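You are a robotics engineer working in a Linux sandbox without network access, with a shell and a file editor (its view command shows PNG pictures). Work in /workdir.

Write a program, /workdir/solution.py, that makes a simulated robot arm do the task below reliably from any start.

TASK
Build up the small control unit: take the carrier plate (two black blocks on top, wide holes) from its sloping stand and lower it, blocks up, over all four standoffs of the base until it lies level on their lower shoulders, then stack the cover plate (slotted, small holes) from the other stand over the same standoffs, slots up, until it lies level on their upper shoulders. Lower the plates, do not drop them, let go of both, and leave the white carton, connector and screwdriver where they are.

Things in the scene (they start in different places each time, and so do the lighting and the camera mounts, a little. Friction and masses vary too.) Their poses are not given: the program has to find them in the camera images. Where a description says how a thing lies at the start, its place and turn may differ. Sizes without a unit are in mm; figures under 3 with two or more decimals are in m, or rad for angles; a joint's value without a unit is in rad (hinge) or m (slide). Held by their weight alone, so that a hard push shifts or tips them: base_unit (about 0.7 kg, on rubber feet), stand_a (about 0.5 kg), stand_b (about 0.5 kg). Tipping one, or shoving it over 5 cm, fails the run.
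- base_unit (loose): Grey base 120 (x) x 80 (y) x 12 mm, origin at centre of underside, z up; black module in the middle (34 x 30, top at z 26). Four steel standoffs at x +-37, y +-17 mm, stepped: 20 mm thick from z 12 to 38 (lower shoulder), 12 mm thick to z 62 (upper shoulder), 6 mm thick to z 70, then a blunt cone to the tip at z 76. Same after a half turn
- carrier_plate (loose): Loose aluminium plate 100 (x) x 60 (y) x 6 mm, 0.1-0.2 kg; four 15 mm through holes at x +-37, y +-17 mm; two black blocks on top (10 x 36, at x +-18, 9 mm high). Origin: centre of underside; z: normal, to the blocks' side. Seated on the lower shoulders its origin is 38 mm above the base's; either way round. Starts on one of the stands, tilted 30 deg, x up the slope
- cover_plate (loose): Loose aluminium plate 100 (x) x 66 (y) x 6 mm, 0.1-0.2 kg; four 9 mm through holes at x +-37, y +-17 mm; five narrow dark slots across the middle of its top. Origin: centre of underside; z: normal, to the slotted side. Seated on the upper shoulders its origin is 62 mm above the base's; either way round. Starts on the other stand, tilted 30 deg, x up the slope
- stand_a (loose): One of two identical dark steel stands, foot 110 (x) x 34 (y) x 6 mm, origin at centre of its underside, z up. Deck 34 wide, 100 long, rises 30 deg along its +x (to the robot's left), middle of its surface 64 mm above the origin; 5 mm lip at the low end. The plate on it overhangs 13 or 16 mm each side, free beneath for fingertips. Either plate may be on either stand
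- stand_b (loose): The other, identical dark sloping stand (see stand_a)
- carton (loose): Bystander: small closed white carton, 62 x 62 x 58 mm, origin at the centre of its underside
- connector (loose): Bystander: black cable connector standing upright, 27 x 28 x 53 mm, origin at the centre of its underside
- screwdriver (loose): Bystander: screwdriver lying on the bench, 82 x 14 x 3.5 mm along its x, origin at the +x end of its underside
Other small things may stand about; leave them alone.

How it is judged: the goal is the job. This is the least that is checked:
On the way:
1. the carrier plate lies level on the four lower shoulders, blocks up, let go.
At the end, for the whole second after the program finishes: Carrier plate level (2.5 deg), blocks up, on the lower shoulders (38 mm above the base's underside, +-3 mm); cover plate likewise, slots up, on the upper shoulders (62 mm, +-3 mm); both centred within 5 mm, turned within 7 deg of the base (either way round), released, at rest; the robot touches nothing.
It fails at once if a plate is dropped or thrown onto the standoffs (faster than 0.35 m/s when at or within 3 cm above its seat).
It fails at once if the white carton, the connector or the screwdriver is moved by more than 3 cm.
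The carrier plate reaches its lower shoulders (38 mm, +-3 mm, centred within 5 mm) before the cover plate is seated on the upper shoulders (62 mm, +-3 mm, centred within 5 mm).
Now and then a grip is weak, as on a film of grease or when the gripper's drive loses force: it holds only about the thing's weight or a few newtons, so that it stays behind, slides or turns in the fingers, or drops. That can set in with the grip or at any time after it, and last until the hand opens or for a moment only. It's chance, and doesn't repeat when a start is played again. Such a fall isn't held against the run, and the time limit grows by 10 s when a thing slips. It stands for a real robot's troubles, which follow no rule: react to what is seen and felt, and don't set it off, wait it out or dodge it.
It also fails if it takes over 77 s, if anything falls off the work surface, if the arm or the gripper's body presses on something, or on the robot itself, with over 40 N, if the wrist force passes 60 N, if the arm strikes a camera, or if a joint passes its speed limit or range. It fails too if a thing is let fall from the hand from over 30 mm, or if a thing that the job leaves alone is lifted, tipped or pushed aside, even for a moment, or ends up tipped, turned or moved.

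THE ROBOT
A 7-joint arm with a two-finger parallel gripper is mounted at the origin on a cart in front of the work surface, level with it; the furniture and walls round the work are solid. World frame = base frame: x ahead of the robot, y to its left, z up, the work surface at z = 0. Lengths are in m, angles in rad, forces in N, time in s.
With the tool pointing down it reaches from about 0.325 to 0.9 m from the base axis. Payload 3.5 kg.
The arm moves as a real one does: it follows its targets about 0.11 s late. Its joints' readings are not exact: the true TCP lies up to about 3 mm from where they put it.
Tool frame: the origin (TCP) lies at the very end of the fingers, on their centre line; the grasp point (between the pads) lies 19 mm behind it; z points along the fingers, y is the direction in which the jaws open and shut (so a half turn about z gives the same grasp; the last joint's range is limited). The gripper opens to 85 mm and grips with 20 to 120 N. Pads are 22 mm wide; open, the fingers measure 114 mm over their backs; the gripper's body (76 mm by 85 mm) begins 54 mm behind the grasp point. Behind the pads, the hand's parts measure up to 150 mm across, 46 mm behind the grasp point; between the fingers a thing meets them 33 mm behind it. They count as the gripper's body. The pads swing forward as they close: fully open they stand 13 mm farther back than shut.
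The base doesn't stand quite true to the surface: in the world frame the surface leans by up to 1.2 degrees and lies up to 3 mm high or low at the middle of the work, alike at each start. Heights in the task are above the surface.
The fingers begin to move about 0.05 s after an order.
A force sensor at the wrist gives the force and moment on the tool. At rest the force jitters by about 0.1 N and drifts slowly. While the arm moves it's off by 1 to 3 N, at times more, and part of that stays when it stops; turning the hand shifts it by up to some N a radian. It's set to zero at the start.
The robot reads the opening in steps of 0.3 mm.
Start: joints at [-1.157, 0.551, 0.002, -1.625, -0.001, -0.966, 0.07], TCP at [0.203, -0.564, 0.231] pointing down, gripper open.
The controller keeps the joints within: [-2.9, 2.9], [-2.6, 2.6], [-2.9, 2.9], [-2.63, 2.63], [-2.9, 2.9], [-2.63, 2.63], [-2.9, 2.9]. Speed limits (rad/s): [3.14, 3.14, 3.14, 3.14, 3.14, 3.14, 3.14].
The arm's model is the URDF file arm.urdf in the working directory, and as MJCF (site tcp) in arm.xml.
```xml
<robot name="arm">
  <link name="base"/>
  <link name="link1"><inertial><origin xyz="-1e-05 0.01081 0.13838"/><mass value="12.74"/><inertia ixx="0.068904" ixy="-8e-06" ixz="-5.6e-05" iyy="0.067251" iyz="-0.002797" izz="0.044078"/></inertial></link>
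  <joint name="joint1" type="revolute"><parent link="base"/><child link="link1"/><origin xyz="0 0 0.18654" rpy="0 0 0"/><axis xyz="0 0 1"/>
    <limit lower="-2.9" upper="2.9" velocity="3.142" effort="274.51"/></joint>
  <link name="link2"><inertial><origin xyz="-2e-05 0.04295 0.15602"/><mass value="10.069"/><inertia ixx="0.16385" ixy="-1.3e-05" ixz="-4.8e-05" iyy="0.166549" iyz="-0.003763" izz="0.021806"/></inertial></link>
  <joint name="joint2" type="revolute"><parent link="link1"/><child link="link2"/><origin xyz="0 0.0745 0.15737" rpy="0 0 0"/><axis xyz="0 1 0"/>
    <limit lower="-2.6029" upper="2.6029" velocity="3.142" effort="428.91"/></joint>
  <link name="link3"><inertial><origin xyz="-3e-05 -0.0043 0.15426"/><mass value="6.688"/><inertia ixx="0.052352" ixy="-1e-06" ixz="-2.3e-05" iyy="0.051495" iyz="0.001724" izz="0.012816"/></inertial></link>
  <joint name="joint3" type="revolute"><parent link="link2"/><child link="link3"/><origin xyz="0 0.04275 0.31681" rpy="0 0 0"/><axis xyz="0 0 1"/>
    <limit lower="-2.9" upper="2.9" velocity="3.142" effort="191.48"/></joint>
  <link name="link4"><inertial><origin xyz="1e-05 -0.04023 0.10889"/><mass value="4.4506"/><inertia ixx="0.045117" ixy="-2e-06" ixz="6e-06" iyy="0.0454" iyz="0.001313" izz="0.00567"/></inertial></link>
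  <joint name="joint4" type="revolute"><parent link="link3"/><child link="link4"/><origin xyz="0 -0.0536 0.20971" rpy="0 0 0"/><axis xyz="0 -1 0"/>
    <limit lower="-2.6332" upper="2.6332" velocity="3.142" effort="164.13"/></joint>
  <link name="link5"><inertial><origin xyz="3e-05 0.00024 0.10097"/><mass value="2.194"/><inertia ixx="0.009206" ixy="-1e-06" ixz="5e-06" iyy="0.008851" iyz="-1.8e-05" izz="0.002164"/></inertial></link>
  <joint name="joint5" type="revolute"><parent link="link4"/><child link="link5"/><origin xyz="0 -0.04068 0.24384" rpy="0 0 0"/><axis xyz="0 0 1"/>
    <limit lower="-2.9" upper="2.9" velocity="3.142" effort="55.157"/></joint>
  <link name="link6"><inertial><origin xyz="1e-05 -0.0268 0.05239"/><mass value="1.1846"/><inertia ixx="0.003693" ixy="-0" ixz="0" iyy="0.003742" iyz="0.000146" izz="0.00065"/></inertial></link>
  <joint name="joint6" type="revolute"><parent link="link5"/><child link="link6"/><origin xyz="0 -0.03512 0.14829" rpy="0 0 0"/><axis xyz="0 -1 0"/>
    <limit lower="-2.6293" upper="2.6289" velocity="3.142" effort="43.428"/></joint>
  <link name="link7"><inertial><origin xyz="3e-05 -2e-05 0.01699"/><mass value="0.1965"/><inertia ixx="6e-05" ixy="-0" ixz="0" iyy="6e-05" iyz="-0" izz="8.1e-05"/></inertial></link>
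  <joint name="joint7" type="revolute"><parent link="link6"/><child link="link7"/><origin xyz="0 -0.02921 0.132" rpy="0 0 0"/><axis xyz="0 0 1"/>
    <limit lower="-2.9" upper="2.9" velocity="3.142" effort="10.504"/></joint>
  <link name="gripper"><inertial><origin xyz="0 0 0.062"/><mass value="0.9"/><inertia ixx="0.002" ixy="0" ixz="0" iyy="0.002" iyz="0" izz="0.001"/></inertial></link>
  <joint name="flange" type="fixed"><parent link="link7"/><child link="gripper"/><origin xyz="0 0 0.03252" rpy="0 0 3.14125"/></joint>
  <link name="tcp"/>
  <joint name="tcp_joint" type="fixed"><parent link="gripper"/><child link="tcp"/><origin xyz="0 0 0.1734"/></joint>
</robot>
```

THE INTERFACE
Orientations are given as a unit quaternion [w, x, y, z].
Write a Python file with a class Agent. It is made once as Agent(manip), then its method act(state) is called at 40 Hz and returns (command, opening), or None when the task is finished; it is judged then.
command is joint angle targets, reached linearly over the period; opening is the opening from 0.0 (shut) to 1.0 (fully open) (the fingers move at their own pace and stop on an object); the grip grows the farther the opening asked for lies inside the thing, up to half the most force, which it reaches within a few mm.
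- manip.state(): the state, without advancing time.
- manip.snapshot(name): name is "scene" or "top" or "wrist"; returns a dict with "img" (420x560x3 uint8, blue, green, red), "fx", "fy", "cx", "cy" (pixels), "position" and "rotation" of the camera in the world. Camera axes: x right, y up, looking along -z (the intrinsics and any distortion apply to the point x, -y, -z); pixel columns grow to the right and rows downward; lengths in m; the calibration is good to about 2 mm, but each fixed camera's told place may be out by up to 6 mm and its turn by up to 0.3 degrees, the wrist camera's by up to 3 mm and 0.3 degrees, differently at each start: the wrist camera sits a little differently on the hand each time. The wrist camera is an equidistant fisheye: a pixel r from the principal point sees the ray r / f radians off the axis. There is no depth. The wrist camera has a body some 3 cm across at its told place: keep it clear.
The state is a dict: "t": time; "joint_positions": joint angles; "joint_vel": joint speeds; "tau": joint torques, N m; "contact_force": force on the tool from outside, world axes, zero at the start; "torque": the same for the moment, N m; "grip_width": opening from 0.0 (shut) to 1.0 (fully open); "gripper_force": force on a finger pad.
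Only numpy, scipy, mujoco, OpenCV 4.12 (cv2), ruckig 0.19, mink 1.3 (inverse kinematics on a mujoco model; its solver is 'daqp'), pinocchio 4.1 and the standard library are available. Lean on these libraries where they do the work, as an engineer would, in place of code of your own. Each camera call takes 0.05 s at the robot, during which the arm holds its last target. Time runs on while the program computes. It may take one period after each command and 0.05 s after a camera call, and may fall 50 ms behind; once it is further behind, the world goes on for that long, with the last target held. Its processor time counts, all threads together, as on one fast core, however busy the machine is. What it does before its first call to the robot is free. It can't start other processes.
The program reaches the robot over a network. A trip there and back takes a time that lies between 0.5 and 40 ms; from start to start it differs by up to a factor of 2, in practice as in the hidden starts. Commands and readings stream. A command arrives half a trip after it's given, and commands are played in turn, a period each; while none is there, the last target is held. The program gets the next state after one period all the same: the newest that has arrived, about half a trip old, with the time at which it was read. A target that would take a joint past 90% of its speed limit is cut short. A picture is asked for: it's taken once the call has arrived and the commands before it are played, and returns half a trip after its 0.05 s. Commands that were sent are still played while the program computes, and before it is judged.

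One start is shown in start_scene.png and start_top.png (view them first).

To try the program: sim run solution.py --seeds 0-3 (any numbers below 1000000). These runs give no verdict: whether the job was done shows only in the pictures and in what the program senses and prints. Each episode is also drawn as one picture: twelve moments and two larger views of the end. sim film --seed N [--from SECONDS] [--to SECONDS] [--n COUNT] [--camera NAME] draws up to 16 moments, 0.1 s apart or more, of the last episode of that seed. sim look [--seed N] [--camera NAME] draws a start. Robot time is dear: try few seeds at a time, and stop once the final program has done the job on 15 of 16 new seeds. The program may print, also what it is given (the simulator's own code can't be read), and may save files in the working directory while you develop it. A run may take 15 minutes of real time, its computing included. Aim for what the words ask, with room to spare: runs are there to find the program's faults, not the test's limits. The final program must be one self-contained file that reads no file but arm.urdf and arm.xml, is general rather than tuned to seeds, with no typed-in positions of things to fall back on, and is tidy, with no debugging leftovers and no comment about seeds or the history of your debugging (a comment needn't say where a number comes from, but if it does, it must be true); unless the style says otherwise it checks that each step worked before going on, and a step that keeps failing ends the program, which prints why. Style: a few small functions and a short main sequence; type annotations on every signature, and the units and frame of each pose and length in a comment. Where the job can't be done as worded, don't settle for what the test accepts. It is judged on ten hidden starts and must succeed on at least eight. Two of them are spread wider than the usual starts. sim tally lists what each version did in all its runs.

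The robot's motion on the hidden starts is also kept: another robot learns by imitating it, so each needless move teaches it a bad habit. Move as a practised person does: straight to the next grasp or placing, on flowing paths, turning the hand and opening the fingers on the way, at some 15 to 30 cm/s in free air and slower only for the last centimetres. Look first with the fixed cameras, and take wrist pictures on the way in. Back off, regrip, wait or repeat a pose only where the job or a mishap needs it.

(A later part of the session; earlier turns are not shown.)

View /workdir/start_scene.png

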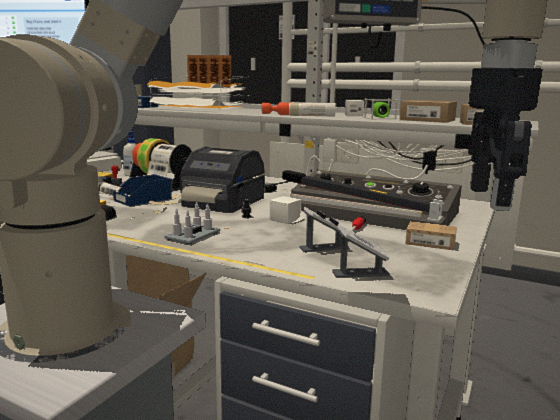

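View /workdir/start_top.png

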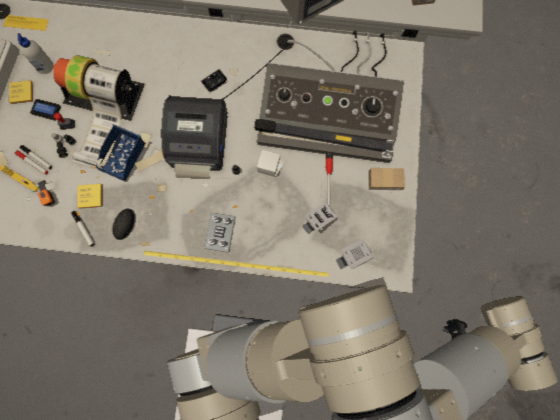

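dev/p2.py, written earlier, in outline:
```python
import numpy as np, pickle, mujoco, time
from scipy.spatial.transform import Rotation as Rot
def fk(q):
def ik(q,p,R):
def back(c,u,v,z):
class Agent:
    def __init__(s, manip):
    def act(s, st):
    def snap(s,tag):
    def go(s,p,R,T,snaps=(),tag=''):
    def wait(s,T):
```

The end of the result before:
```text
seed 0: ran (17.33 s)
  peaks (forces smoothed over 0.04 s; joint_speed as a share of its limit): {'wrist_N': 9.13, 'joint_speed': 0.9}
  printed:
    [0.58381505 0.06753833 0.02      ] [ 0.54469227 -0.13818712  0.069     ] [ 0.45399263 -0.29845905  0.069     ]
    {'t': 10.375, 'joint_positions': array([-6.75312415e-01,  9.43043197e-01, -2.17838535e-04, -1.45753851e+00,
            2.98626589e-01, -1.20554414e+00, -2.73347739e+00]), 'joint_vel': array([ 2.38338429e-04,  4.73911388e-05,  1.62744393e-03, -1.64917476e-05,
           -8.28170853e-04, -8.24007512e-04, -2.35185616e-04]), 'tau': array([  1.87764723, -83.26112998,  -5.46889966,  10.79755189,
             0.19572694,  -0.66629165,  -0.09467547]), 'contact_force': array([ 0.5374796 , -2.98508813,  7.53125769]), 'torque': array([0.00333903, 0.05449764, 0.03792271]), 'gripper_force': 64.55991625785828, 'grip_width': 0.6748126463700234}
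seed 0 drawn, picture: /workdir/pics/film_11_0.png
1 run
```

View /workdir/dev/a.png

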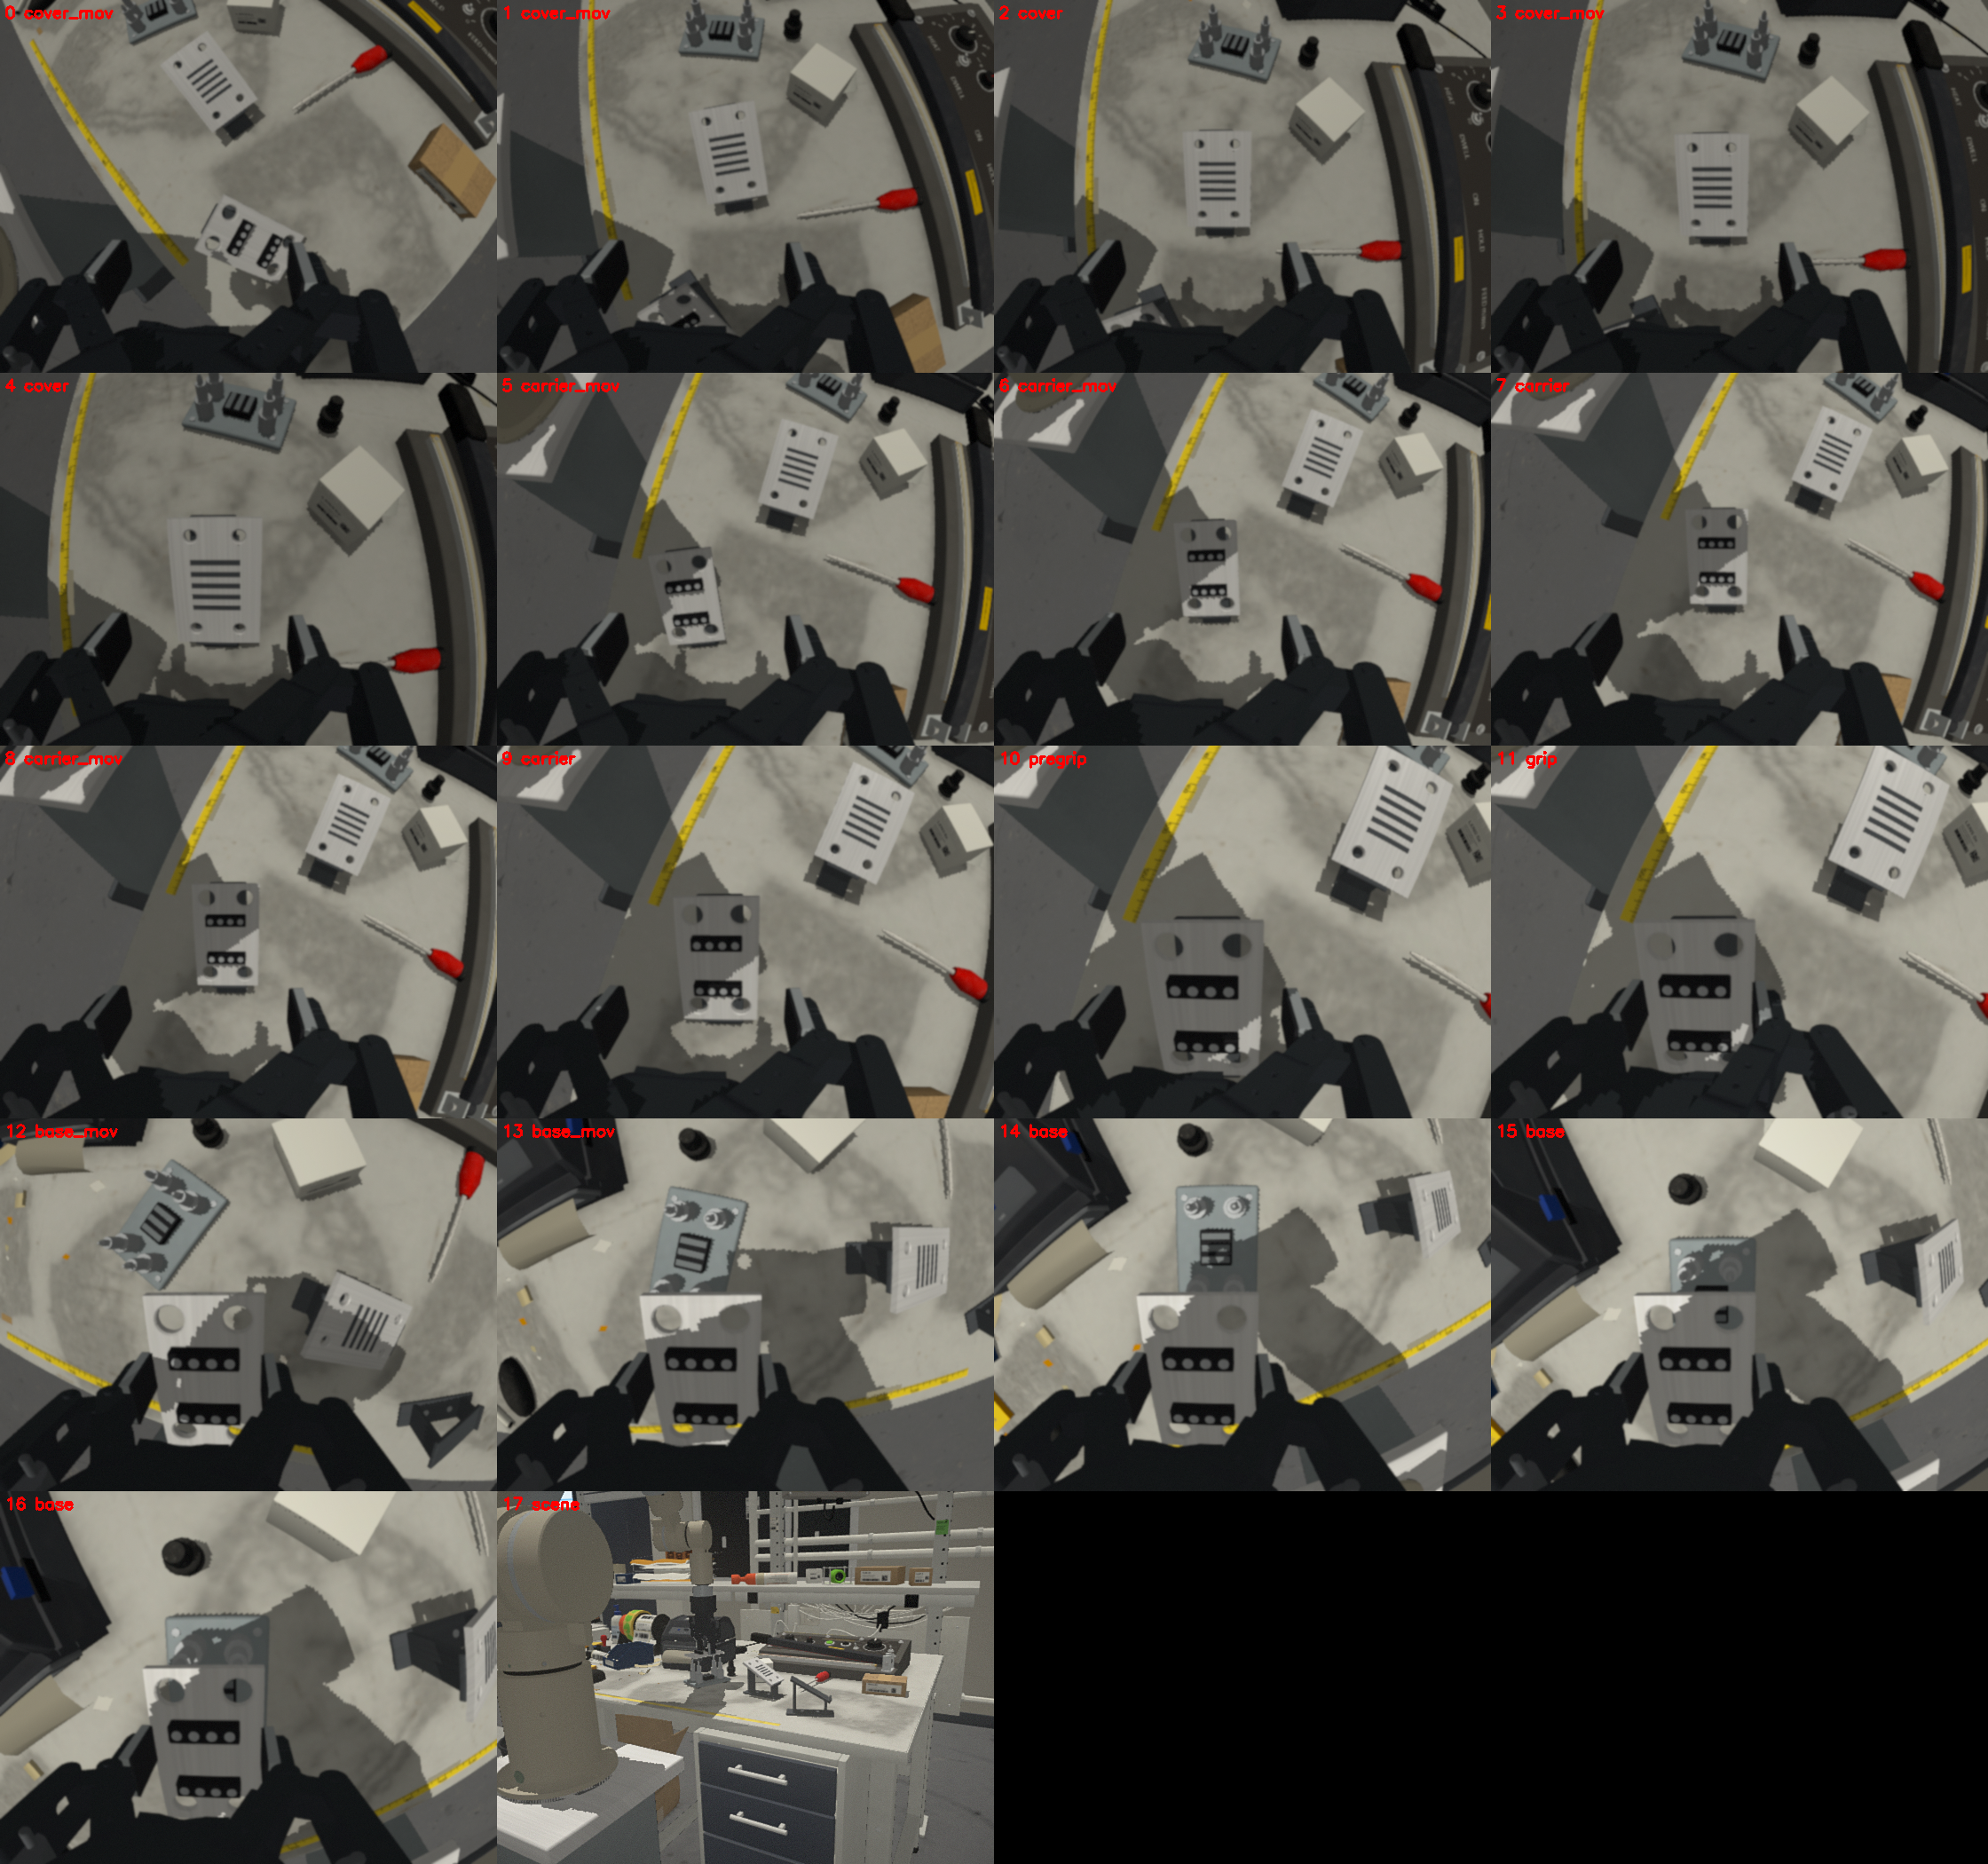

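```bash
cd /workdir; cat > dev/z.py <<'E'
import pickle,cv2,numpy as np,sys
from scipy.spatial.transform import Rotation as Rot
sys.path.insert(0,'dev');from p2 import fk
np.set_printoptions(precision=4,suppress=True,linewidth=160)
log,pics=pickle.load(open('data/p2.pkl','rb'))
def cr(i,x,y,w=200): return cv2.resize(np.clip(pics[i]['img'][y:y+w,x:x+w]*1.3,0,255).astype(np.uint8),(640,640),interpolation=cv2.INTER_CUBIC)
cv2.imwrite('dev/a.png',np.vstack([np.hstack([cr(4,150,130),cr(9,150,140),cr(13,130,180)]),np.hstack([cr(12,100,35,170),cr(14,170,55,160),cr(4,195,0,150)])]))
for c in pics[:-1]:
    o=[]
    for k in('before','after'):
        p,R=fk(c[k]['joint_positions']);o+=[c[k]['t'],R.T@(c['position']-p)]
    print(c['tag'],*o,Rot.from_matrix(R.T@Rot.from_quat(c['rotation'],scalar_first=True).as_matrix()).as_quat())
for st,r in log[::6]:
    p,R=fk(st['joint_positions']);print(f"{st['t']:.3f}",(fk(r[0])[0]-p)*1e3,st['contact_force'].round(1),st['torque'].round(2),round(st['grip_width']*85,1),round(st['gripper_force'],1))
E
python dev/z.py
```

View /workdir/dev/a.png

View /workdir/pics/film_11_0.png

```text
cover_mov 1.5833 [ 0.0842  0.0221 -0.1395] 1.6417 [ 0.0654  0.0253 -0.1501] [0.6711 0.7245 0.1086 0.1136]
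cover_mov 1.9667 [ 0.0811  0.0242 -0.1409] 2.0333 [ 0.072   0.0211 -0.1472] [0.683  0.7134 0.1095 0.112 ]
cover 2.7833 [ 0.0787  0.0235 -0.1426] 2.85 [ 0.0786  0.0235 -0.1426] [0.6985 0.6986 0.1099 0.1091]
cover_mov 3.25 [ 0.0787  0.0235 -0.1398] 3.3083 [ 0.0787  0.0236 -0.15  ] [0.6986 0.6985 0.1098 0.1096]
cover 4.1083 [ 0.0787  0.0235 -0.1426] 4.175 [ 0.0786  0.0235 -0.1426] [0.6986 0.6986 0.1099 0.1091]
carrier_mov 5.675 [ 0.0761  0.0216 -0.144 ] 5.7417 [ 0.086   0.0291 -0.1388] [0.6904 0.7067 0.1065 0.1124]
carrier_mov 5.9417 [ 0.0773  0.0222 -0.1435] 6.0083 [ 0.0829  0.0274 -0.1404] [0.695  0.7022 0.1077 0.1104]
carrier 6.6083 [ 0.0787  0.0235 -0.1426] 6.675 [ 0.0788  0.0235 -0.1426] [0.6986 0.6985 0.1099 0.1091]
carrier_mov 7.075 [ 0.0788  0.0236 -0.1399] 7.1417 [ 0.0784  0.0233 -0.1512] [0.6984 0.6986 0.1102 0.1097]
carrier 7.9417 [ 0.0787  0.0235 -0.1425] 8.0083 [ 0.0786  0.0235 -0.1426] [0.6986 0.6986 0.1099 0.1091]
pregrip 9.3083 [ 0.0787  0.0235 -0.1426] 9.375 [ 0.0787  0.0235 -0.1426] [0.6986 0.6985 0.1099 0.1091]
grip 10.375 [ 0.0787  0.0235 -0.1426] 10.4417 [ 0.0787  0.0235 -0.1426] [0.6986 0.6986 0.1099 0.1091]
base_mov 12.6417 [ 0.0804  0.0206 -0.1419] 12.7083 [ 0.0744  0.0332 -0.1443] [0.722  0.6754 0.1092 0.1034]
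base_mov 13.0083 [ 0.0784  0.0199 -0.1426] 13.0667 [ 0.0804  0.0336 -0.1423] [0.7203 0.6767 0.1106 0.1046]
base 13.7667 [ 0.0787  0.0235 -0.1425] 13.8333 [ 0.0787  0.0236 -0.1427] [0.6986 0.6986 0.1099 0.109 ]
base 14.8333 [ 0.0787  0.0236 -0.1426] 14.9 [ 0.0787  0.0234 -0.1426] [0.6986 0.6985 0.1099 0.1091]
base 15.9 [ 0.0787  0.0235 -0.1426] 15.9583 [ 0.0787  0.0235 -0.1426] [0.6986 0.6985 0.1099 0.109 ]
0.000 [ 0.0048  0.0052 -0.0007] [0. 0. 0.] [-0. -0. -0.] 84.9 0.0
0.208 [1.4526 0.4456 0.2769] [-0.6  0.7  0.2] [ 0.02  0.01 -0.  ] 84.9 0.0
0.358 [ 6.9088  6.1009 -0.0038] [-0.8  0.6  0.6] [-0.03  0.02 -0.01] 84.9 0.0
0.508 [14.5335 14.7946 -1.305 ] [-1.   0.3 -0. ] [-0.04  0.03 -0.  ] 84.9 0.0
0.658 [23.0875 23.9114 -2.7286] [-1.1  0.3  0.3] [-0.04  0.07  0.  ] 84.9 0.0
0.808 [30.9588 32.2944 -4.2937] [-3.  -0.7 -0.5] [-0.05  0.1  -0.  ] 84.9 0.0
0.958 [37.1336 38.8541 -5.6598] [-2.9 -2.2 -0.5] [-0.07  0.15  0.  ] 84.9 0.0
1.108 [40.6322 43.4326 -6.7637] [-0.7  0.9  0. ] [-0.11  0.2   0.01] 84.9 0.0
1.258 [41.6564 43.9081 -6.852 ] [-2.6  0.2 -0.7] [-0.15  0.23  0.03] 84.9 0.0
1.408 [39.1966 41.643  -6.0774] [-1.7  1.6 -1.6] [-0.25  0.2   0.02] 84.9 0.0
1.558 [33.8403 36.139  -4.8035] [-2.2  0.8  0.6] [-0.32  0.17  0.02] 84.9 0.0
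1.767 [24.413  24.6673 -2.3013] [-3.5  0.3 -1.1] [-0.43  0.29  0.08] 84.9 0.0
1.917 [17.7931 18.6696 -2.1876] [ 1.9 -0.2  0.6] [-0.33  0.04 -0.  ] 84.9 0.0
2.133 [7.0775 5.7943 0.3774] [-0.9 -0.1 -0.3] [-0.38  0.08  0.02] 84.9 0.0
2.283 [ 2.8674  2.9467 -0.4222] [0.9 0.5 0.2] [-0.38  0.02 -0.  ] 84.9 0.0
2.433 [0.5318 0.486  0.1991] [-0.4 -1.  -0.8] [-0.43  0.05  0.01] 84.9 0.0
2.583 [ 0.3553  0.4652 -0.0563] [-0.5 -1.2 -0.4] [-0.44  0.06  0.02] 84.9 0.0
2.733 [ 0.2219  0.3813 -0.1396] [-0.5 -1.  -0.5] [-0.43  0.05  0.01] 84.9 0.0
2.950 [ 0.2323  1.381  -2.1987] [-0.4 -1.1 -0.3] [-0.43  0.06  0.02] 84.9 0.0
3.100 [  0.5237   8.6541 -13.4475] [ 0.2 -0.9  0.7] [-0.44  0.05  0.01] 84.9 0.0
3.250 [  1.1684  13.1331 -22.0831] [-0.3 -1.8  0.7] [-0.42  0.05  0.02] 84.9 0.0
3.458 [  1.2639  11.6584 -18.6156] [-0.4 -2.3  1.2] [-0.45  0.06  0.01] 84.9 0.0
3.608 [ 0.875   3.943  -8.4613] [-0.6  0.2 -2.7] [-0.41  0.06  0.02] 84.9 0.0
3.758 [ 0.5758 -0.3439  0.0831] [-0.3 -0.8 -0.6] [-0.43  0.05  0.02] 84.9 0.0
3.908 [-0.1354  0.2395  0.0882] [-0.4 -1.1 -0.5] [-0.43  0.07  0.02] 84.9 0.0
4.058 [-0.227   0.1628 -0.1071] [-0.5 -1.1 -0. ] [-0.42  0.06  0.02] 84.9 0.0
4.275 [-0.3956 -2.4694  4.397 ] [-0.5 -1.1 -0.2] [-0.42  0.06  0.02] 84.9 0.0
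4.425 [ -0.7422 -15.8692  24.261 ] [-1.6 -0.  -2. ] [-0.4   0.06  0.02] 84.9 0.0
4.575 [ -1.8108 -16.7874  28.0903] [-0.3 -0.6 -1.4] [-0.43  0.05  0.02] 84.9 0.0
4.725 [-1.7987 -4.966   8.9124] [-0.2 -1.8  0.9] [-0.43  0.06  0.02] 84.9 0.0
4.875 [-1.1914 -0.7446 -0.772 ] [-0.4 -1.8  0.1] [-0.43  0.05  0.01] 84.9 0.0
5.025 [ -3.1311 -10.0277   0.0304] [-0.1 -0.6 -0.7] [-0.4   0.05  0.02] 84.9 0.0
5.175 [ -7.7924 -20.8074  -0.1117] [-0.7 -2.7 -1.4] [-0.39  0.03  0.01] 84.9 0.0
5.325 [-11.3999 -29.1232   0.0835] [-0.6 -0.7 -1.7] [-0.41  0.01  0.01] 84.9 0.0
5.475 [-12.821  -32.3586   0.5642] [-0.7 -1.1  0.2] [-0.41 -0.02  0.01] 84.9 0.0
5.625 [-11.4665 -28.8576   1.2454] [-1.5 -0.9  0.1] [-0.44 -0.06  0.01] 84.9 0.0
5.842 [ -5.1977 -15.3406   2.8292] [-0.6 -1.8 -1.7] [-0.45 -0.05  0.04] 84.9 0.0
6.058 [-1.514  -4.0805  1.228 ] [-0.2 -2.3 -0.5] [-0.5  -0.09  0.04] 84.9 0.0
6.208 [-0.9472 -2.3947  0.2882] [-0.6 -1.5  0.1] [-0.41 -0.14  0.  ] 84.9 0.0
6.358 [-0.2506 -0.5291 -0.082 ] [-0.2 -1.1 -0.4] [-0.4  -0.12  0.02] 84.9 0.0
6.508 [-0.1411 -0.3567 -0.1471] [-0.8 -1.4 -0.4] [-0.41 -0.11  0.03] 84.9 0.0
6.725 [-0.2612  0.0114 -0.5552] [-0.  -1.1 -0.2] [-0.41 -0.13  0.01] 84.9 0.0
6.875 [-1.7849  5.2224 -9.1697] [ 0.2 -1.4  0.8] [-0.4  -0.13  0.  ] 84.9 0.0
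7.025 [ -2.865   12.7989 -20.0441] [-0.2 -2.4  0.8] [-0.43 -0.11  0.03] 84.9 0.0
7.242 [ -2.2535   9.5595 -17.5115] [ 0.1 -0.4 -1. ] [-0.4  -0.14  0.01] 84.9 0.0
7.392 [ -2.3556   8.0981 -13.5283] [-0.9 -0.1  1.6] [-0.4  -0.13  0.  ] 84.9 0.0
7.542 [ 0.2561  1.2495 -2.1125] [-0.2 -0.3 -1.2] [-0.42 -0.12  0.02] 84.9 0.0
7.692 [-0.1523  0.7897 -0.3571] [-0.3 -1.  -0. ] [-0.41 -0.13  0.01] 84.9 0.0
7.842 [-0.0514  0.5397 -0.073 ] [-0.1 -1.  -0.2] [-0.4  -0.12  0.01] 84.9 0.0
8.058 [ 0.0707  0.4428 -0.2125] [-0.1 -1.1 -0.4] [-0.4  -0.12  0.01] 84.9 0.0
8.208 [-0.7031  2.482  -3.9675] [-0.6 -1.   0.1] [-0.41 -0.12  0.02] 84.9 0.0
8.358 [ -2.1742   6.2614 -10.8643] [-0.5 -2.9  0.4] [-0.41 -0.13  0.01] 84.9 0.0
8.508 [ -2.5491   7.9436 -14.2006] [-0.7  0.3 -0.1] [-0.41 -0.13  0.02] 84.9 0.0
8.658 [ -2.1541   7.0892 -12.9897] [-0.  -3.3 -1.4] [-0.41 -0.12  0.02] 84.9 0.0
8.808 [-1.2047  4.1    -7.8708] [ 0.1 -0.9 -1.3] [-0.41 -0.13  0.02] 84.9 0.0
8.958 [-0.2543  0.8593 -2.0058] [-0.6 -1.8 -0.6] [-0.41 -0.12  0.02] 84.9 0.0
9.108 [-0.1509  0.1944 -0.2199] [-0.6 -1.4 -0.3] [-0.41 -0.12  0.03] 84.9 0.0
9.258 [-0.2108  0.2281 -0.1085] [-0.4 -1.3 -0.3] [-0.41 -0.11  0.03] 84.9 0.0
9.475 [-0.082   0.1332 -0.1074] [-0.2 -1.2 -0.3] [-0.42 -0.12  0.02] 81.5 0.0
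9.625 [-0.1856  0.1038 -0.1069] [ 0.1 -1.5  0.2] [-0.42 -0.11  0.03] 61.1 0.0
9.775 [-0.0923  0.3462 -0.667 ] [ 0.5 -2.1  5.2] [-0.06 -0.07  0.  ] 57.4 64.3
9.925 [-0.0969  0.3339 -0.6457] [ 0.8 -3.1  8.4] [0.09 0.07 0.04] 57.4 64.7
10.075 [-0.1003  0.3397 -0.656 ] [ 0.4 -2.8  7.2] [0.   0.03 0.03] 57.4 64.6
10.225 [-0.1015  0.3372 -0.6526] [ 0.5 -2.9  7.7] [0.02 0.05 0.04] 57.4 64.6
10.375 [-0.0992  0.3274 -0.6355] [ 0.5 -3.   7.5] [0.   0.05 0.04] 57.4 64.6
10.592 [ 0.7221 -2.2097  3.9813] [ 0.5 -3.1  7.2] [-0.05  0.06  0.04] 57.4 64.6
10.742 [  3.1172 -10.9706  16.7819] [-0.  -1.1 -2.4] [-0.51 -0.16  0.01] 57.4 64.1
10.892 [  3.4544 -12.1405  21.0585] [ 0.7 -2.  -2.3] [-0.56 -0.17  0.01] 57.4 64.1
11.042 [ 1.9523 -8.4593 15.186 ] [ 0.7 -2.1 -1.1] [-0.55 -0.17  0.01] 57.4 64.1
11.192 [ 0.0082 -1.9899  4.1551] [-1.1 -1.  -1.7] [-0.55 -0.16  0.02] 57.4 64.1
11.342 [0.0866 0.6165 0.4741] [-0.4 -1.2 -2. ] [-0.55 -0.16  0.01] 57.4 64.1
11.492 [1.9858 7.8427 1.0433] [-0.6 -1.3 -3. ] [-0.58 -0.15  0.03] 57.4 64.1
11.642 [ 4.1627 19.2064  2.3297] [-0.1 -2.9  0.2] [-0.59 -0.15  0.03] 57.4 64.1
11.792 [ 6.3954 32.4432  3.221 ] [-1.6 -3.1 -1.3] [-0.61 -0.11  0.03] 57.4 64.1
11.942 [ 8.2833 44.4503  3.7152] [ 1.9 -3.1 -2.4] [-0.59 -0.05  0.03] 57.4 64.1
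12.092 [ 9.5239 53.3352  3.5589] [ 0.9 -1.3 -3.2] [-0.53  0.02  0.03] 57.4 64.1
12.242 [10.0498 57.5047  2.8352] [-0.2  0.2 -2.7] [-0.44  0.08  0.02] 57.4 64.1
12.392 [10.4951 58.498   1.533 ] [-3.   2.  -3.3] [-0.24  0.1   0.02] 57.4 64.1
12.542 [11.8845 64.3426  1.8168] [-0.6  2.4 -0.4] [-0.2   0.11  0.01] 57.4 64.1
12.758 [ 9.5102 49.3003  1.4334] [-0.9  4.6 -0.7] [ 0.3  -0.    0.04] 57.4 64.1
12.908 [11.3352 57.39    2.1358] [-0.6 -1.3 -2.9] [-0.17  0.08  0.01] 57.4 64.2
13.117 [ 2.2233 13.073  -1.0424] [-0.5  6.  -0.5] [ 0.39 -0.1   0.02] 57.4 64.2
13.267 [ 1.4776  3.1412 -1.2315] [-1.3  2.1 -1.9] [ 0.06 -0.01  0.  ] 57.4 64.2
13.417 [ 0.4223 -0.5692 -1.5606] [-0.3  0.4 -1.3] [ 0.01 -0.    0.01] 57.4 64.2
13.567 [ 0.3822  0.2305 -0.9295] [-0.8 -0.1 -1.7] [-0.03  0.    0.  ] 57.4 64.2
13.717 [ 0.2372  0.2729 -0.3837] [-0.7  0.  -1.6] [-0.01 -0.    0.01] 57.4 64.2
13.933 [ 3.0527 -1.0655 -1.354 ] [-0.6  0.  -1.3] [-0.    0.01  0.01] 57.4 64.2
14.083 [15.2648 -8.2691 -7.456 ] [-1.7  1.2  0.3] [0.07 0.09 0.01] 57.4 64.2
14.233 [17.6185 -9.2021 -8.3135] [-1.1  0.4 -1.9] [0.02 0.01 0.01] 57.4 64.2
14.383 [ 6.62   -2.328  -1.0567] [ 0.7 -1.6 -1.8] [-0.03 -0.07  0.  ] 57.4 64.2
14.533 [0.8787 0.6914 1.5465] [-0.   0.  -1.6] [-0.02 -0.02  0.  ] 57.4 64.2
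14.683 [0.4124 0.5218 0.1617] [-0.6 -0.1 -1.6] [-0.02  0.    0.01] 57.4 64.2
14.833 [ 0.0667  0.2404 -0.284 ] [-0.8  0.1 -1.8] [0.01 0.   0.  ] 57.4 64.2
15.050 [-0.0037  0.1976 -7.1326] [-0.6 -0.1 -1.3] [-0.    0.01  0.  ] 57.4 64.2
15.200 [ -1.9494  -0.3119 -19.9081] [ 0.  -0.3 -0.7] [ 0.01 -0.03  0.01] 57.4 64.2
15.350 [  0.1113   0.0243 -14.9097] [ 0.1 -0.9 -2.8] [-0.  0. -0.] 57.4 64.2
15.500 [ 1.4941  0.2292 -1.0168] [-0.4 -0.4 -1.8] [-0.01 -0.01  0.  ] 57.4 64.2
15.650 [0.1126 0.019  0.4609] [ 0.4 -0.7 -1.5] [-0.01 -0.03  0.  ] 57.4 64.2
15.800 [-0.3424 -0.0658 -0.2742] [-0.2  0.2 -1.5] [ 0.   -0.01 -0.  ] 57.4 64.2
```

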